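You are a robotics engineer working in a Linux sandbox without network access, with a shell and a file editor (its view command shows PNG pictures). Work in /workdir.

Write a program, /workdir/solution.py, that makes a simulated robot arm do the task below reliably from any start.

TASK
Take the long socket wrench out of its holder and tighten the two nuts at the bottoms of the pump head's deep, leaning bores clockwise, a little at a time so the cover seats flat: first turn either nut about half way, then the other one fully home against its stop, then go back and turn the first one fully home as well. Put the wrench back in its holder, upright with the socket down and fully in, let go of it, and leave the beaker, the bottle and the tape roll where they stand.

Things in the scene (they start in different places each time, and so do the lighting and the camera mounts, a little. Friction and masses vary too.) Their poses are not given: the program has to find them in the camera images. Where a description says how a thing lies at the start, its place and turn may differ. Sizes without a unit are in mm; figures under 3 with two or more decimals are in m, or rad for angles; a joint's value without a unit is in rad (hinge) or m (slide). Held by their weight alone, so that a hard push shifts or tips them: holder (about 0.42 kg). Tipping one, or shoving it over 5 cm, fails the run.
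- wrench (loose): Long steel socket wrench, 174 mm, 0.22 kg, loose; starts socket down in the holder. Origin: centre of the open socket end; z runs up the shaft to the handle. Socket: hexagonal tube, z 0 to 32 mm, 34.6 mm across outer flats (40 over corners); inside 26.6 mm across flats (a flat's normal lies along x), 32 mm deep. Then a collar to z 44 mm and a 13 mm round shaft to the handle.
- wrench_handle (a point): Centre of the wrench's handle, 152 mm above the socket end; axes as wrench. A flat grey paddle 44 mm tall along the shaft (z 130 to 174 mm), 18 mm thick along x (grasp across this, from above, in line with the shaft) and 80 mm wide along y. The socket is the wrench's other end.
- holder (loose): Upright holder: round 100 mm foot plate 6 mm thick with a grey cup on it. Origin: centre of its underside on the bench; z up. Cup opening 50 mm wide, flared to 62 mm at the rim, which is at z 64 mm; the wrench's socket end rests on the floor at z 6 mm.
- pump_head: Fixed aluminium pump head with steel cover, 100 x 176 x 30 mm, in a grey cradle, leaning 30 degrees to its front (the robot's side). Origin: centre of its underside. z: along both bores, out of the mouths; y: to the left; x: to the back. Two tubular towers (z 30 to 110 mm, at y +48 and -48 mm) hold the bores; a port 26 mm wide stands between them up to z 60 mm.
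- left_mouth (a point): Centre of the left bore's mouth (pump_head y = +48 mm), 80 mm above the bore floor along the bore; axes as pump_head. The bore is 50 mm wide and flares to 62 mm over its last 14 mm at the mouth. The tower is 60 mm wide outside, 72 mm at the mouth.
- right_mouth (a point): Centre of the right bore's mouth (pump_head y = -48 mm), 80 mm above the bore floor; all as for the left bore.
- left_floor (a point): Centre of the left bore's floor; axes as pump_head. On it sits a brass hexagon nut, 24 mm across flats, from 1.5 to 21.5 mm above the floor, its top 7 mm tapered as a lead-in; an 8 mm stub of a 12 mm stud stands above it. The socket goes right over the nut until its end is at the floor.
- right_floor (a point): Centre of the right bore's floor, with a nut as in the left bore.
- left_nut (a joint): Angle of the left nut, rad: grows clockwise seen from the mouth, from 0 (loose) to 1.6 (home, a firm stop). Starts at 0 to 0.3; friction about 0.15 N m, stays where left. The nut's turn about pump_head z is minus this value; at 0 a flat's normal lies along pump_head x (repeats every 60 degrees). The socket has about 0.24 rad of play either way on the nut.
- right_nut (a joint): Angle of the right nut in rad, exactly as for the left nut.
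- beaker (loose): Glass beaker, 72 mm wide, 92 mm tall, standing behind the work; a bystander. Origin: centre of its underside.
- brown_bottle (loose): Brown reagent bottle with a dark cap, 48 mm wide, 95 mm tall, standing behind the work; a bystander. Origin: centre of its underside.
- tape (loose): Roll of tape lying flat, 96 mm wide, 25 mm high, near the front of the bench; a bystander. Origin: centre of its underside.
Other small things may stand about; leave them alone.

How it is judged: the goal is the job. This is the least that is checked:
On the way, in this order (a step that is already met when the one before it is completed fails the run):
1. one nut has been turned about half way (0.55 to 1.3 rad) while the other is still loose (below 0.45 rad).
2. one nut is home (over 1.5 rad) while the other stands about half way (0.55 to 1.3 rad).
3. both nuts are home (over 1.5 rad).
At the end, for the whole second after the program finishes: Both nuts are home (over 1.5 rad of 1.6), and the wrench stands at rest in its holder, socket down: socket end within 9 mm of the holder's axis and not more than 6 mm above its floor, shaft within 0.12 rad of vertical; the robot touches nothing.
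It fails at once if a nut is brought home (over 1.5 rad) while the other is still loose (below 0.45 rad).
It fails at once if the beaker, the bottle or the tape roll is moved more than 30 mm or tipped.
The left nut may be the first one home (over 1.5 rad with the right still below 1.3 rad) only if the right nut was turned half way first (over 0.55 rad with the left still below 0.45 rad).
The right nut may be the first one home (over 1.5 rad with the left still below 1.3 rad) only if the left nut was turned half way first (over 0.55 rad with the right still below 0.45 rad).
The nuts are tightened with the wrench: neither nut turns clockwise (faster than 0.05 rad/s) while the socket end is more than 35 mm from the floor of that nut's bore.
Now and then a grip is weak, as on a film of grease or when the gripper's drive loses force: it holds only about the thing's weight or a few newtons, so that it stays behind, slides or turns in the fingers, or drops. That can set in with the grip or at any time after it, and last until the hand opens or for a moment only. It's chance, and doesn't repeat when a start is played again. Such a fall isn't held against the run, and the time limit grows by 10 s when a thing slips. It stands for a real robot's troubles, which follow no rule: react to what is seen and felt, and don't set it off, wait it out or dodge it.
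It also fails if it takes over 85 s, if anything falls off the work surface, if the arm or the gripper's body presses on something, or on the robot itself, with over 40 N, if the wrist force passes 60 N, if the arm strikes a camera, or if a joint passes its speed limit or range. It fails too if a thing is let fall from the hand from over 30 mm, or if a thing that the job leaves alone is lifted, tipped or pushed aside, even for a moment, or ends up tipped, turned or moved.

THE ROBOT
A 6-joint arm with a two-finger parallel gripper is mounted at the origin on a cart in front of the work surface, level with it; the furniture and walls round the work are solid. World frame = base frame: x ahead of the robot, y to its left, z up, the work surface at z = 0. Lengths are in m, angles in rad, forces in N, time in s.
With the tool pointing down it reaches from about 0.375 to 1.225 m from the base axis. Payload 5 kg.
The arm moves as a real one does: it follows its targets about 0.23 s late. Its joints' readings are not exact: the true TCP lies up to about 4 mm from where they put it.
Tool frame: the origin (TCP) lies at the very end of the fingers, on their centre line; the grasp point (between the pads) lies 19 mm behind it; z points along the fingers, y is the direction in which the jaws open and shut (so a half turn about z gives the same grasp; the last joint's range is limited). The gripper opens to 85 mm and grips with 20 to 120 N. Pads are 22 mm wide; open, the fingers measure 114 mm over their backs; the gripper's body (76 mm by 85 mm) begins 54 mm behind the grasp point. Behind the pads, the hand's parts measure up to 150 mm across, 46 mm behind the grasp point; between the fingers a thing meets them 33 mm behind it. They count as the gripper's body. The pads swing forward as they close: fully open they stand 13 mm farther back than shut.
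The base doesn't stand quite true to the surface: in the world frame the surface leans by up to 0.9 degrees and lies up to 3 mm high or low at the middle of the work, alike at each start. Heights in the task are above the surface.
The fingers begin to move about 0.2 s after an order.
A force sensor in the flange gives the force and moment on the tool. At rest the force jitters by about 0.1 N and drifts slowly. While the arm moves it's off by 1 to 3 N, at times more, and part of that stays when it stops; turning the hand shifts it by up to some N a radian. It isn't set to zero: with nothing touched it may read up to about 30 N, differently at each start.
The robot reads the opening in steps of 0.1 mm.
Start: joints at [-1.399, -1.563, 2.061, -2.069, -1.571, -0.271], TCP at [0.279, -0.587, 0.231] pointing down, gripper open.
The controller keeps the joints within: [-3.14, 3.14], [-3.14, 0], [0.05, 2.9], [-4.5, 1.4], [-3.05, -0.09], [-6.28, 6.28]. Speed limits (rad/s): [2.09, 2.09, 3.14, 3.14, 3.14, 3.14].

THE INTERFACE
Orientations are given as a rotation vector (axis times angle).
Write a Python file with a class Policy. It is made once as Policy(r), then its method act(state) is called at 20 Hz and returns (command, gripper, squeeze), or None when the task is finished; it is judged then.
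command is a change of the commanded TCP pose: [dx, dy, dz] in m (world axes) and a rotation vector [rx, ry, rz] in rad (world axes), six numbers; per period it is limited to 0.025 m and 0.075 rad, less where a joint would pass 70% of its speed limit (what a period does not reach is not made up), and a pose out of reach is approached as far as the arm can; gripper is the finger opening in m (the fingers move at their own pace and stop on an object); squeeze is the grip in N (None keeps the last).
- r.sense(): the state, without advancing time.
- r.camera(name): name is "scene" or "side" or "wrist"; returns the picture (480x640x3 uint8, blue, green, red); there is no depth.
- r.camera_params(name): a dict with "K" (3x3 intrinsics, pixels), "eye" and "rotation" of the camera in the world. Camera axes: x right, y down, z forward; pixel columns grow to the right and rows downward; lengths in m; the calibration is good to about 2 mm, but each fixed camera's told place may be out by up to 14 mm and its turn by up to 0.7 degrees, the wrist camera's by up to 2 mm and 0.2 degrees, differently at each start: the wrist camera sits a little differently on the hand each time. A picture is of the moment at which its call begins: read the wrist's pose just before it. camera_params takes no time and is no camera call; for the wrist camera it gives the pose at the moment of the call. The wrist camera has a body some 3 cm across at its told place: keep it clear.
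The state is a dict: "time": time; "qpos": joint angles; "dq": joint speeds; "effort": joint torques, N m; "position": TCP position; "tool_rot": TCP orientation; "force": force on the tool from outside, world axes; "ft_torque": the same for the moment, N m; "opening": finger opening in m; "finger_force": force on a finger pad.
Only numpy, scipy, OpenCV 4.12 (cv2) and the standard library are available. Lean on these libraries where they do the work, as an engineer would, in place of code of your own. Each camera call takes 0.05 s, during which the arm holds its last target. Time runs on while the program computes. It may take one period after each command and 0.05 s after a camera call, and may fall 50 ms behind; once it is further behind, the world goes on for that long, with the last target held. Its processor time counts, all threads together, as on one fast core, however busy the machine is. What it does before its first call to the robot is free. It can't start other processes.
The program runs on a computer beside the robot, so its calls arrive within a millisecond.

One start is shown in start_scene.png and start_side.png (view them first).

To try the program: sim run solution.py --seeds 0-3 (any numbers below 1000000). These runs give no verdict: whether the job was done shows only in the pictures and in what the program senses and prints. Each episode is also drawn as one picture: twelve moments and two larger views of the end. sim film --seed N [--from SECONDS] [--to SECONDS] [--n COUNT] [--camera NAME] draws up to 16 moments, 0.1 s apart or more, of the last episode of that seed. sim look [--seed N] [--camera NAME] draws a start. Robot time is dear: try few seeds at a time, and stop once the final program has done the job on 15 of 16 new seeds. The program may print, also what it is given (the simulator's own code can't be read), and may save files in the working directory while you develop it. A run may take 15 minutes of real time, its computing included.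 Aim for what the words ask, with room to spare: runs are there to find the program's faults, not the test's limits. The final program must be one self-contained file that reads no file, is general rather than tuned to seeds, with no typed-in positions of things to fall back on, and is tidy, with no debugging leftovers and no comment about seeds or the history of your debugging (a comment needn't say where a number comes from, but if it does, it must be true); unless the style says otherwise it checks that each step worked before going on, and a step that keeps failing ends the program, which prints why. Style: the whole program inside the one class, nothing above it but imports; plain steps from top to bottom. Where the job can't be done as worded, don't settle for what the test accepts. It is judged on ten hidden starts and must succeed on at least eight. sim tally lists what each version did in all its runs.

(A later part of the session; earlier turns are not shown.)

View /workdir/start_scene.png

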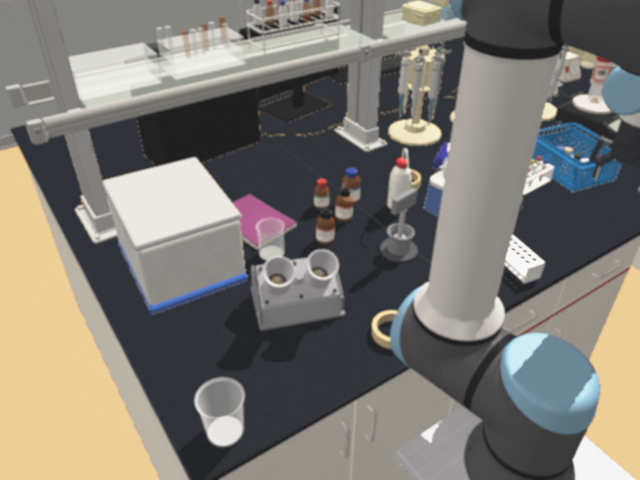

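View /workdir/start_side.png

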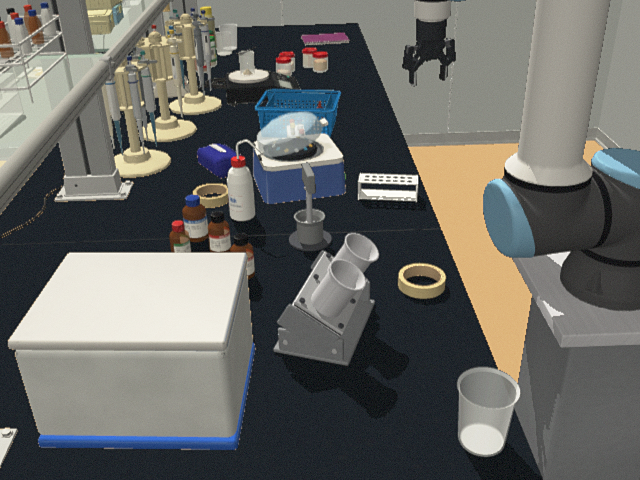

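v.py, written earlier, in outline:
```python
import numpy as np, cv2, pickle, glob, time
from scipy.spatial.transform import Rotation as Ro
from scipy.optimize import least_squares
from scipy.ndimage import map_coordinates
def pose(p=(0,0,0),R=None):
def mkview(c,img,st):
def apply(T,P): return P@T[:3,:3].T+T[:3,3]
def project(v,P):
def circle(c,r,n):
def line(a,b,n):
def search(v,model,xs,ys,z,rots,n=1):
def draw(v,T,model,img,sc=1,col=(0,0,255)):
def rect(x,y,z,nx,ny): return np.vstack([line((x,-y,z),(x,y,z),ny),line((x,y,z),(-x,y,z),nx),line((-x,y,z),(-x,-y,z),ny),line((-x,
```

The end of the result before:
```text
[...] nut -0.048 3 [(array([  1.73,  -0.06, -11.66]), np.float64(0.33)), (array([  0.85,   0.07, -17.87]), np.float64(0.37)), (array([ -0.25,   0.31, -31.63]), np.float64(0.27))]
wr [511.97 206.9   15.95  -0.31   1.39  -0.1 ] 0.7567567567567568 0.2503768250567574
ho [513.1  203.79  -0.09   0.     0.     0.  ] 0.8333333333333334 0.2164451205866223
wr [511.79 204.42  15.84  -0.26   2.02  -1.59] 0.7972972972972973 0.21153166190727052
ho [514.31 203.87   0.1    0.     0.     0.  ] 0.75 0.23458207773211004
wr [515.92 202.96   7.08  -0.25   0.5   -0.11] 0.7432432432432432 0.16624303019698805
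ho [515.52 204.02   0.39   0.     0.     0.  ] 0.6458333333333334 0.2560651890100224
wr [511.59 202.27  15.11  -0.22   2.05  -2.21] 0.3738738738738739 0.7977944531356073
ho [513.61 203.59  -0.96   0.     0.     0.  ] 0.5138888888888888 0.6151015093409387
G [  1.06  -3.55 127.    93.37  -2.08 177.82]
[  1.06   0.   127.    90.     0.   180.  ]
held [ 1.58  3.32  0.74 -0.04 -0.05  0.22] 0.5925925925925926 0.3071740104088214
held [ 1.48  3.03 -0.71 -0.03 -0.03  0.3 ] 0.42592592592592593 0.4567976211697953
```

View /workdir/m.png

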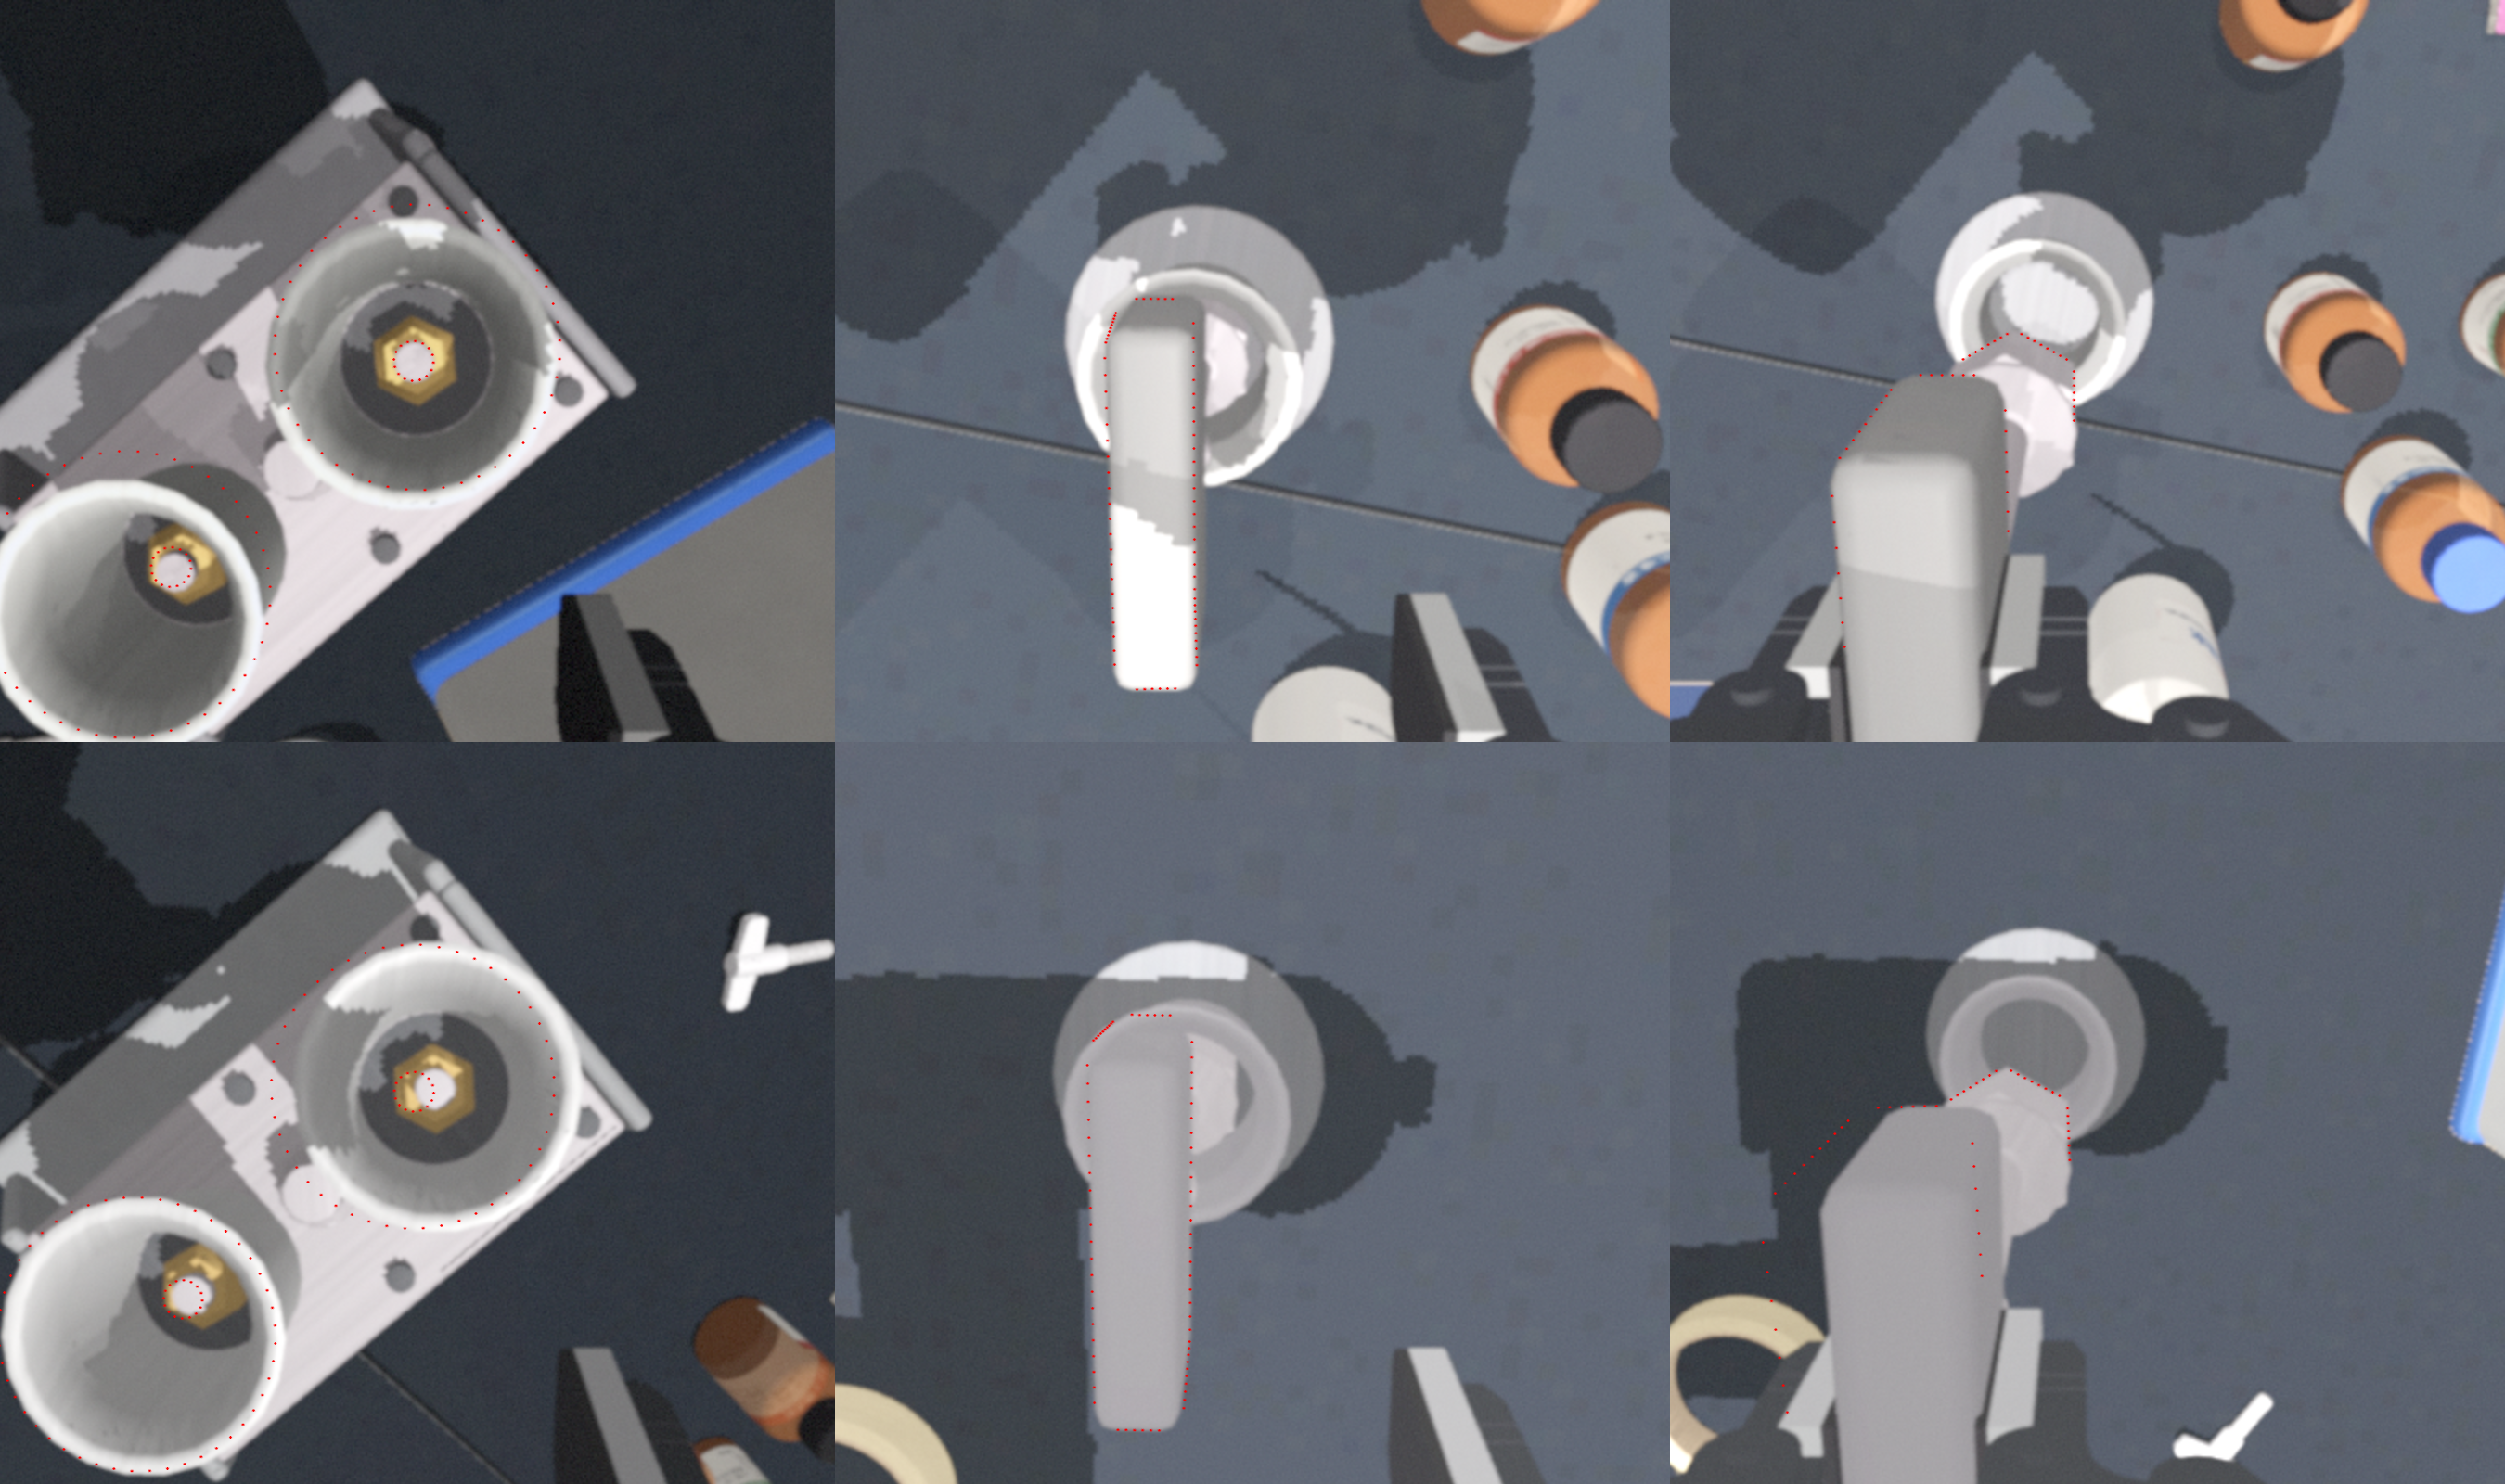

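```bash
cd /workdir; cat > ft2.py <<'E'
from v import *
for f in sorted(glob.glob('d/c_*')):
    L=[l[0] for l in pickle.load(open(f,'rb'))[1]]
    E=[s for s in L if s['time']<15.5]
    for s in E[::7]:
        R=Ro.from_rotvec(s['tool_rot']); print('%.2f'%s['time'],'q6 %.2f'%s['qpos'][5],'dq6 %.2f'%s['dq'][5],R.as_matrix()[:,2].round(2),'Fw',s['force'].round(1),'Ft',R.inv().apply(s['force']).round(1),'Tw',s['ft_torque'].round(2),'Tt',R.inv().apply(s['ft_torque']).round(2), 'e6 %.3f'%s['effort'][5])
    print()
E
python3 ft2.py
```

```text
0.00 q6 -0.27 dq6 -0.00 [ 0. -0. -1.] Fw [  2.2 -11.4  -2.2] Ft [11.3  2.9  2.2] Tw [-0.79 -0.09 -0.31] Tt [-0.25  0.75  0.31] e6 0.002
0.35 q6 -0.22 dq6 0.42 [-0.  0. -1.] Fw [  0.8 -11.4  -3.1] Ft [10.8  3.8  3.1] Tw [-0.9  -0.03 -0.34] Tt [-0.33  0.83  0.34] e6 1.306
0.70 q6 0.03 dq6 0.95 [-0.  0. -1.] Fw [  3.4 -12.4  -2.2] Ft [12.9 -0.3  2.2] Tw [-0.81 -0.11 -0.41] Tt [-0.09  0.81  0.41] e6 0.337
1.05 q6 0.35 dq6 0.72 [ 0. -0. -1.] Fw [  1.5 -10.5  -1.1] Ft [10.5 -1.   1.1] Tw [-0.7  -0.19 -0.46] Tt [0.15 0.71 0.46] e6 -1.208
1.40 q6 0.50 dq6 0.38 [ 0. -0. -1.] Fw [  4.3 -13.1  -2.4] Ft [12.9 -4.9  2.4] Tw [-0.83 -0.14 -0.48] Tt [0.18 0.82 0.48] e6 0.839
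1.75 q6 0.75 dq6 1.04 [-0.  0. -1.] Fw [  3.6 -13.2  -0.3] Ft [12.  -6.4  0.3] Tw [-0.83 -0.17 -0.52] Tt [0.35 0.77 0.52] e6 1.102
2.10 q6 1.21 dq6 1.54 [-0.  0. -1.] Fw [  7.4 -13.4  -0.8] Ft [  7.5 -13.4   0.8] Tw [-0.8  -0.21 -0.52] Tt [0.6  0.56 0.52] e6 0.541
2.45 q6 1.79 dq6 1.67 [ 0. -0. -1.] Fw [  5.7 -15.1  -1. ] Ft [  4.1 -15.6   1. ] Tw [-0.77 -0.31 -0.42] Tt [0.81 0.2  0.42] e6 -0.210
2.80 q6 2.33 dq6 1.34 [ 0. -0. -1.] Fw [  7.8 -13.8  -2.1] Ft [ -3.9 -15.4   2.1] Tw [-0.78 -0.35 -0.28] Tt [ 0.84 -0.13  0.28] e6 -1.088
3.15 q6 2.67 dq6 0.52 [ 0. -0. -1.] Fw [  6.5 -15.8  -1.8] Ft [ -5.8 -16.1   1.8] Tw [-0.77 -0.38 -0.16] Tt [ 0.78 -0.34  0.16] e6 -1.841
3.50 q6 2.74 dq6 0.04 [ 0. -0. -1.] Fw [  6.8 -15.6  -2.8] Ft [ -6.7 -15.6   2.8] Tw [-0.85 -0.35 -0.14] Tt [ 0.85 -0.35  0.14] e6 -0.206
4.37 q6 2.75 dq6 0.02 [ 0.  0. -1.] Fw [  7.3 -15.7  -1.7] Ft [ -7.3 -15.7   1.7] Tw [-0.9  -0.36 -0.14] Tt [ 0.9  -0.36  0.14] e6 0.322
4.72 q6 2.81 dq6 0.38 [ 0.03  0.02 -1.  ] Fw [  6.3 -15.1  -0.5] Ft [ -7.1 -14.8   0.3] Tw [-0.99 -0.32 -0.14] Tt [ 0.97 -0.37  0.1 ] e6 0.652
5.07 q6 3.00 dq6 0.69 [ 0.11  0.08 -0.99] Fw [  5.8 -14.5  -1.7] Ft [ -8.2 -13.4   1.1] Tw [-1.16 -0.12 -0.2 ] Tt [ 1.13 -0.34  0.06] e6 0.390
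5.42 q6 3.27 dq6 0.80 [ 0.21  0.14 -0.97] Fw [  6.1 -17.2  -2.5] Ft [-11.3 -14.5   1.3] Tw [-1.3   0.18 -0.25] Tt [ 1.3  -0.3  -0.01] e6 -0.119
5.77 q6 3.52 dq6 0.52 [ 0.3   0.17 -0.94] Fw [  3.8 -17.   -1.8] Ft [-11.  -13.6  -0. ] Tw [-1.39  0.48 -0.3 ] Tt [ 1.47 -0.25 -0.05] e6 -0.945
6.12 q6 3.60 dq6 0.05 [ 0.33  0.18 -0.93] Fw [  3.8 -17.8  -2.8] Ft [-11.8 -14.1   0.7] Tw [-1.45  0.5  -0.33] Tt [ 1.53 -0.33 -0.08] e6 -0.293
6.52 q6 3.61 dq6 0.00 [ 0.33  0.18 -0.93] Fw [  3.8 -18.   -2.1] Ft [-12.1 -14.   -0. ] Tw [-1.45  0.49 -0.33] Tt [ 1.53 -0.34 -0.08] e6 -0.047
6.87 q6 3.53 dq6 -0.55 [ 0.32  0.17 -0.93] Fw [  3.8 -16.6  -3.3] Ft [-10.  -14.1   1.6] Tw [-1.38  0.52 -0.37] Tt [ 1.51 -0.17 -0.01] e6 -1.211
7.22 q6 3.26 dq6 -0.87 [ 0.31  0.11 -0.95] Fw [  4.2 -16.7  -1.3] Ft [ -6.5 -16.    0.8] Tw [-1.09  0.46 -0.47] Tt [1.24 0.23 0.16] e6 0.194
7.57 q6 3.02 dq6 -0.34 [ 0.31  0.05 -0.95] Fw [  4.4 -15.5  -1.5] Ft [ -2.4 -15.9   1.9] Tw [-0.85  0.46 -0.54] Tt [0.94 0.53 0.28] e6 1.459
7.92 q6 2.98 dq6 -0.02 [ 0.31  0.04 -0.95] Fw [  4.5 -14.9  -1.9] Ft [ -1.7 -15.4   2.5] Tw [-0.81  0.5  -0.56] Tt [0.87 0.61 0.31] e6 0.120
8.32 q6 2.97 dq6 -0.13 [ 0.31  0.04 -0.95] Fw [  4.6 -14.8  -1.7] Ft [ -1.8 -15.3   2.4] Tw [-0.8   0.48 -0.55] Tt [0.85 0.6  0.3 ] e6 -1.027
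8.67 q6 2.80 dq6 -0.77 [ 0.32  0.   -0.95] Fw [  5.6 -13.6  -2. ] Ft [ -0.1 -14.4   3.6] Tw [-0.64  0.52 -0.59] Tt [0.59 0.74 0.36] e6 -0.720
9.02 q6 2.51 dq6 -0.76 [ 0.35 -0.06 -0.94] Fw [  3.1 -12.1  -1.6] Ft [  5.3 -10.9   3.2] Tw [-0.4   0.66 -0.64] Tt [0.06 0.91 0.42] e6 0.840
9.37 q6 2.36 dq6 -0.11 [ 0.36 -0.08 -0.93] Fw [  3.3 -11.6  -1.5] Ft [ 6.4 -9.7  3.6] Tw [-0.32  0.72 -0.67] Tt [-0.17  0.92  0.45] e6 0.605
9.72 q6 2.34 dq6 -0.01 [ 0.37 -0.08 -0.93] Fw [  3.4 -11.7  -1.9] Ft [ 6.6 -9.6  4. ] Tw [-0.3   0.74 -0.67] Tt [-0.21  0.91  0.45] e6 0.036
10.12 q6 2.37 dq6 0.25 [ 0.36 -0.09 -0.93] Fw [  3.4 -11.1  -1.7] Ft [ 5.7 -9.5  3.8] Tw [-0.23  0.77 -0.63] Tt [-0.26  0.88  0.43] e6 0.843
10.47 q6 2.54 dq6 0.71 [ 0.32 -0.12 -0.94] Fw [  4.1 -10.6  -2.7] Ft [  2.6 -10.1   5.1] Tw [-0.19  0.61 -0.54] Tt [-0.04  0.75  0.37] e6 0.670
10.82 q6 2.85 dq6 1.01 [ 0.24 -0.16 -0.96] Fw [  5.6 -12.   -2.6] Ft [ -3.6 -11.7   5.7] Tw [-0.22  0.33 -0.31] Tt [0.25 0.39 0.2 ] e6 0.312
11.17 q6 3.22 dq6 1.09 [ 0.14 -0.15 -0.98] Fw [  6.1 -14.5  -2.4] Ft [-10.6 -10.6   5.3] Tw [-0.4   0.03  0.02] Tt [ 0.37 -0.14 -0.08] e6 -0.100
11.52 q6 3.59 dq6 0.94 [ 0.05 -0.09 -0.99] Fw [  5.4 -16.2  -2. ] Ft [-15.6  -6.1   3.7] Tw [-0.73 -0.23  0.36] Tt [ 0.25 -0.71 -0.38] e6 -0.523
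11.87 q6 3.85 dq6 0.55 [ 0.01 -0.03 -1.  ] Fw [  4.4 -19.7  -1.3] Ft [-20.   -2.6   1.9] Tw [-1.02 -0.3   0.55] Tt [ 0.04 -1.07 -0.55] e6 -0.927
12.22 q6 3.95 dq6 0.07 [ 0. -0. -1.] Fw [  4.4 -18.   -1.6] Ft [-18.5   0.4   1.6] Tw [-1.04 -0.31  0.6 ] Tt [-0.08 -1.09 -0.6 ] e6 -0.380
12.57 q6 3.96 dq6 0.00 [ 0. -0. -1.] Fw [  3.5 -17.9  -2.2] Ft [-18.3  -0.3   2.2] Tw [-1.04 -0.27  0.6 ] Tt [-0.05 -1.07 -0.6 ] e6 -0.024
12.97 q6 3.96 dq6 0.00 [ 0. -0. -1.] Fw [  3.2 -18.8  -1.9] Ft [-19.   -0.8   1.9] Tw [-1.05 -0.29  0.62] Tt [-0.06 -1.09 -0.62] e6 -0.002
13.32 q6 3.96 dq6 -0.00 [-0.  0. -1.] Fw [  4.  -17.3  -2.9] Ft [-17.8   0.3   2.9] Tw [-1.05 -0.3   0.62] Tt [-0.08 -1.09 -0.62] e6 -0.003
13.67 q6 3.96 dq6 -0.00 [-0.  0. -1.] Fw [  3.6 -18.4  -2.4] Ft [-18.7  -0.3   2.4] Tw [-1.06 -0.28  0.62] Tt [-0.06 -1.1  -0.62] e6 0.001
14.02 q6 3.96 dq6 0.00 [-0.  0. -1.] Fw [  4.  -18.2  -1.9] Ft [-18.7   0.2   1.9] Tw [-1.06 -0.29  0.62] Tt [-0.06 -1.1  -0.62] e6 -0.002
14.42 q6 3.96 dq6 -0.00 [ 0. -0. -1.] Fw [  4.6 -18.3  -1.4] Ft [-18.8   0.7   1.4] Tw [-1.06 -0.28  0.61] Tt [-0.06 -1.1  -0.61] e6 0.001
14.77 q6 3.96 dq6 0.00 [ 0. -0. -1.] Fw [  3.8 -17.6  -1.7] Ft [-18.1   0.1   1.7] Tw [-1.08 -0.26  0.61] Tt [-0.03 -1.11 -0.61] e6 0.008
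15.12 q6 3.96 dq6 -0.00 [-0.  0. -1.] Fw [  3.3 -17.9  -2.7] Ft [-18.2  -0.4   2.7] Tw [-1.07 -0.27  0.61] Tt [-0.04 -1.1  -0.61] e6 -0.005
15.47 q6 3.96 dq6 -0.00 [-0.  0. -1.] Fw [  3.5 -17.8  -2.3] Ft [-18.2  -0.3   2.3] Tw [-1.04 -0.29  0.61] Tt [-0.07 -1.08 -0.61] e6 0.002

0.00 q6 -0.27 dq6 -0.00 [ 0. -0. -1.] Fw [4.6 0.  0.5] Ft [ 2.  -4.2 -0.5] Tw [-0.01 -0.06  0.04] Tt [ 0.05  0.03 -0.04] e6 -0.001
0.35 q6 -0.22 dq6 0.43 [-0.  0. -1.] Fw [ 3.3 -0.9 -2.1] Ft [ 2.2 -2.7  2.1] Tw [-0.11  0.02  0.04] Tt [-0.06  0.09 -0.04] e6 1.300
0.70 q6 0.03 dq6 0.95 [-0.  0. -1.] Fw [5.1 0.5 0.3] Ft [ 0.8 -5.1 -0.3] Tw [-0.04 -0.04  0.04] Tt [ 0.03  0.05 -0.04] e6 0.326
1.05 q6 0.35 dq6 0.72 [ 0. -0. -1.] Fw [ 5.1  0.8 -1.2] Ft [-0.5 -5.1  1.2] Tw [ 0.08 -0.12  0.04] Tt [ 0.13 -0.07 -0.04] e6 -1.215
1.40 q6 0.50 dq6 0.38 [ 0. -0. -1.] Fw [ 5.2 -1.7 -0.1] Ft [ 1.5 -5.2  0.1] Tw [-0.06 -0.06  0.04] Tt [ 0.06  0.06 -0.04] e6 0.844
1.75 q6 0.75 dq6 1.03 [-0.  0. -1.] Fw [ 5.8 -2.8  1.1] Ft [ 1.5 -6.3 -1.1] Tw [-0.09 -0.05  0.05] Tt [ 0.07  0.08 -0.05] e6 1.099
2.10 q6 1.21 dq6 1.54 [-0.  0. -1.] Fw [ 3.1 -2.3  0.8] Ft [ 0.3 -3.9 -0.8] Tw [-0.05 -0.05  0.04] Tt [ 0.07  0.02 -0.04] e6 0.544
2.45 q6 1.79 dq6 1.67 [ 0. -0. -1.] Fw [ 3.8 -3.4  1.4] Ft [-1.1 -5.  -1.4] Tw [-0.01 -0.07  0.03] Tt [ 0.05 -0.05 -0.03] e6 -0.218
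2.80 q6 2.33 dq6 1.34 [ 0. -0. -1.] Fw [ 4.7 -3.3 -0.4] Ft [-3.7 -4.4  0.4] Tw [ 0.02 -0.07  0.02] Tt [-0.   -0.07 -0.02] e6 -1.088
3.15 q6 2.67 dq6 0.52 [ 0. -0. -1.] Fw [ 3.4 -1.9  0.3] Ft [-3.3 -2.1 -0.3] Tw [ 0.06 -0.07  0.02] Tt [-0.06 -0.07 -0.02] e6 -1.834
3.50 q6 2.74 dq6 0.03 [ 0. -0. -1.] Fw [ 3.9 -3.3  0.1] Ft [-3.9 -3.3 -0.1] Tw [-0.03 -0.05  0.02] Tt [ 0.03 -0.05 -0.02] e6 -0.190
4.42 q6 2.75 dq6 0.00 [ 0.  0. -1.] Fw [ 3.9 -2.7  0.6] Ft [-3.9 -2.7 -0.6] Tw [-0.01 -0.05  0.01] Tt [ 0.01 -0.05 -0.01] e6 0.027
4.77 q6 2.75 dq6 0.02 [ 0.03  0.02 -1.  ] Fw [ 3.  -2.2  0.2] Ft [-3.1 -2.1 -0.2] Tw [-0.02 -0.01  0.01] Tt [ 0.02 -0.01 -0.01] e6 0.013
5.12 q6 2.76 dq6 0.02 [ 0.11  0.08 -0.99] Fw [ 5.3 -4.2  0.4] Ft [-6.2 -2.8 -0.1] Tw [-0.17  0.17  0.  ] Tt [ 0.21  0.13 -0.01] e6 -0.004
5.47 q6 2.76 dq6 0.03 [ 0.23  0.12 -0.97] Fw [ 2.7 -2.3 -1.3] Ft [-3.2 -1.3  1.6] Tw [-0.31  0.44 -0.01] Tt [ 0.47  0.27 -0.01] e6 0.027
5.82 q6 2.77 dq6 0.03 [ 0.32  0.13 -0.94] Fw [ 3.5 -3.7 -1.5] Ft [-4.7 -1.6  2. ] Tw [-0.38  0.68 -0.04] Tt [0.71 0.34 0.01] e6 -0.037
6.17 q6 2.78 dq6 0.00 [ 0.35  0.13 -0.93] Fw [ 2.8 -3.1  0. ] Ft [-4.1 -0.8  0.5] Tw [-0.33  0.7  -0.02] Tt [ 0.69  0.35 -0.  ] e6 -0.013
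6.57 q6 2.78 dq6 -0.00 [ 0.35  0.13 -0.93] Fw [ 3.  -2.6  0.4] Ft [-4.  -0.2  0.3] Tw [-0.3   0.69 -0.02] Tt [0.67 0.35 0.  ] e6 -0.033
6.92 q6 2.71 dq6 -0.47 [ 0.34  0.12 -0.93] Fw [ 3.8 -3.1 -0.1] Ft [-4.7 -0.7  1. ] Tw [-0.29  0.69 -0.02] Tt [0.62 0.41 0.  ] e6 -1.072
7.27 q6 2.47 dq6 -0.78 [ 0.32  0.06 -0.95] Fw [ 3.4 -2.9 -0.6] Ft [-3.8 -1.9  1.5] Tw [-0.17  0.62  0.  ] Tt [ 0.34  0.54 -0.02] e6 0.114
7.62 q6 2.26 dq6 -0.32 [ 0.31  0.01 -0.95] Fw [ 3.8 -2.8  0.2] Ft [-3.8 -2.6  1. ] Tw [-0.06  0.57  0.01] Tt [ 0.08  0.57 -0.02] e6 1.331
7.97 q6 2.22 dq6 -0.02 [ 0.31  0.   -0.95] Fw [ 4.  -2.8  0.3] Ft [-3.9 -2.8  0.9] Tw [-0.04  0.58  0.  ] Tt [ 0.04  0.58 -0.02] e6 0.106
8.37 q6 2.21 dq6 -0.13 [ 0.31 -0.   -0.95] Fw [ 3.7 -3.2  0.6] Ft [-3.7 -3.2  0.6] Tw [-0.05  0.59  0.01] Tt [ 0.04  0.59 -0.02] e6 -1.024
8.72 q6 2.04 dq6 -0.77 [ 0.31 -0.04 -0.95] Fw [ 3.9 -2.7 -0.3] Ft [-3.  -3.2  1.6] Tw [0.04 0.59 0.02] Tt [-0.16  0.57 -0.03] e6 -0.739
9.07 q6 1.74 dq6 -0.77 [ 0.33 -0.1  -0.94] Fw [ 5.2 -1.3  0.7] Ft [-3.9 -3.6  1.2] Tw [0.18 0.63 0.04] Tt [-0.47  0.45 -0.04] e6 0.846
9.42 q6 1.59 dq6 -0.12 [ 0.35 -0.13 -0.93] Fw [ 4.1 -1.9  0.7] Ft [-2.1 -3.9  1. ] Tw [0.23 0.66 0.04] Tt [-0.59  0.37 -0.04] e6 0.606
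9.77 q6 1.58 dq6 -0.01 [ 0.35 -0.13 -0.93] Fw [ 4.8 -1.9  1.1] Ft [-2.6 -4.5  0.9] Tw [0.24 0.66 0.04] Tt [-0.61  0.36 -0.04] e6 0.029
10.17 q6 1.64 dq6 0.54 [ 0.35 -0.14 -0.93] Fw [ 4.3 -2.6  0.4] Ft [-1.9 -4.5  1.5] Tw [0.16 0.67 0.01] Tt [-0.53  0.44 -0.05] e6 1.806
10.52 q6 2.01 dq6 1.52 [ 0.3  -0.17 -0.94] Fw [ 3.2 -2.7  0.8] Ft [-2.  -3.7  0.7] Tw [0.24 0.57 0.01] Tt [-0.44  0.44 -0.03] e6 1.428
10.87 q6 2.66 dq6 2.10 [ 0.21 -0.18 -0.96] Fw [ 3.  -3.2 -0.4] Ft [-3.  -2.8  1.6] Tw [0.31 0.4  0.02] Tt [-0.29  0.41 -0.03] e6 0.367
11.22 q6 3.41 dq6 2.09 [ 0.12 -0.16 -0.98] Fw [ 2.7 -2.7  2.6] Ft [-4.1 -1.  -1.9] Tw [0.29 0.19 0.02] Tt [-0.15  0.32 -0.01] e6 -0.557
11.57 q6 4.08 dq6 1.64 [ 0.04 -0.09 -0.99] Fw [ 1.4 -1.1  1. ] Ft [-1.8  0.6 -0.8] Tw [0.2  0.04 0.  ] Tt [-0.07  0.19  0.  ] e6 -1.137
11.92 q6 4.53 dq6 0.90 [ 0.01 -0.03 -1.  ] Fw [ 3.3 -1.8  1.1] Ft [-2.4  2.9 -1. ] Tw [ 0.1  -0.02 -0.01] Tt [-0.03  0.09  0.01] e6 -1.588
12.27 q6 4.70 dq6 0.12 [ 0. -0. -1.] Fw [ 1.6 -2.1  0.6] Ft [-2.2  1.4 -0.6] Tw [ 0.01 -0.02 -0.02] Tt [-0.02  0.01  0.02] e6 -0.618
12.62 q6 4.71 dq6 0.01 [ 0. -0. -1.] Fw [ 1.9 -2.2  0.1] Ft [-2.3  1.8 -0.1] Tw [-0.03 -0.02 -0.02] Tt [-0.02 -0.03  0.02] e6 -0.036
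13.02 q6 4.71 dq6 -0.00 [ 0. -0. -1.] Fw [ 2.4 -1.8  1.2] Ft [-1.9  2.3 -1.2] Tw [-0.03 -0.02 -0.01] Tt [-0.02 -0.03  0.01] e6 -0.002
13.37 q6 4.71 dq6 0.00 [ 0. -0. -1.] Fw [ 2.2 -2.9  1.8] Ft [-3.   2.1 -1.8] Tw [-0.02 -0.02 -0.02] Tt [-0.02 -0.02  0.02] e6 0.002
13.72 q6 4.71 dq6 -0.00 [-0. -0. -1.] Fw [ 1.4 -2.4 -0. ] Ft [-2.4  1.3  0. ] Tw [-0.03 -0.02 -0.02] Tt [-0.02 -0.03  0.02] e6 -0.004
14.07 q6 4.71 dq6 0.00 [ 0. -0. -1.] Fw [ 1.6 -1.8  0.5] Ft [-1.9  1.5 -0.5] Tw [-0.02 -0.02 -0.02] Tt [-0.02 -0.03  0.02] e6 -0.000
14.47 q6 4.71 dq6 -0.00 [ 0. -0. -1.] Fw [ 1.8 -1.7  1.1] Ft [-1.8  1.7 -1.1] Tw [-0.02 -0.01 -0.02] Tt [-0.01 -0.02  0.02] e6 -0.000
14.82 q6 4.71 dq6 -0.00 [ 0. -0. -1.] Fw [ 1.3 -2.3  0.9] Ft [-2.3  1.2 -0.9] Tw [-0.03 -0.02 -0.01] Tt [-0.02 -0.03  0.01] e6 0.001
15.17 q6 4.71 dq6 0.00 [-0. -0. -1.] Fw [ 2.2 -1.5  1.4] Ft [-1.6  2.2 -1.4] Tw [-0.03 -0.03 -0.02] Tt [-0.02 -0.03  0.02] e6 0.000
```

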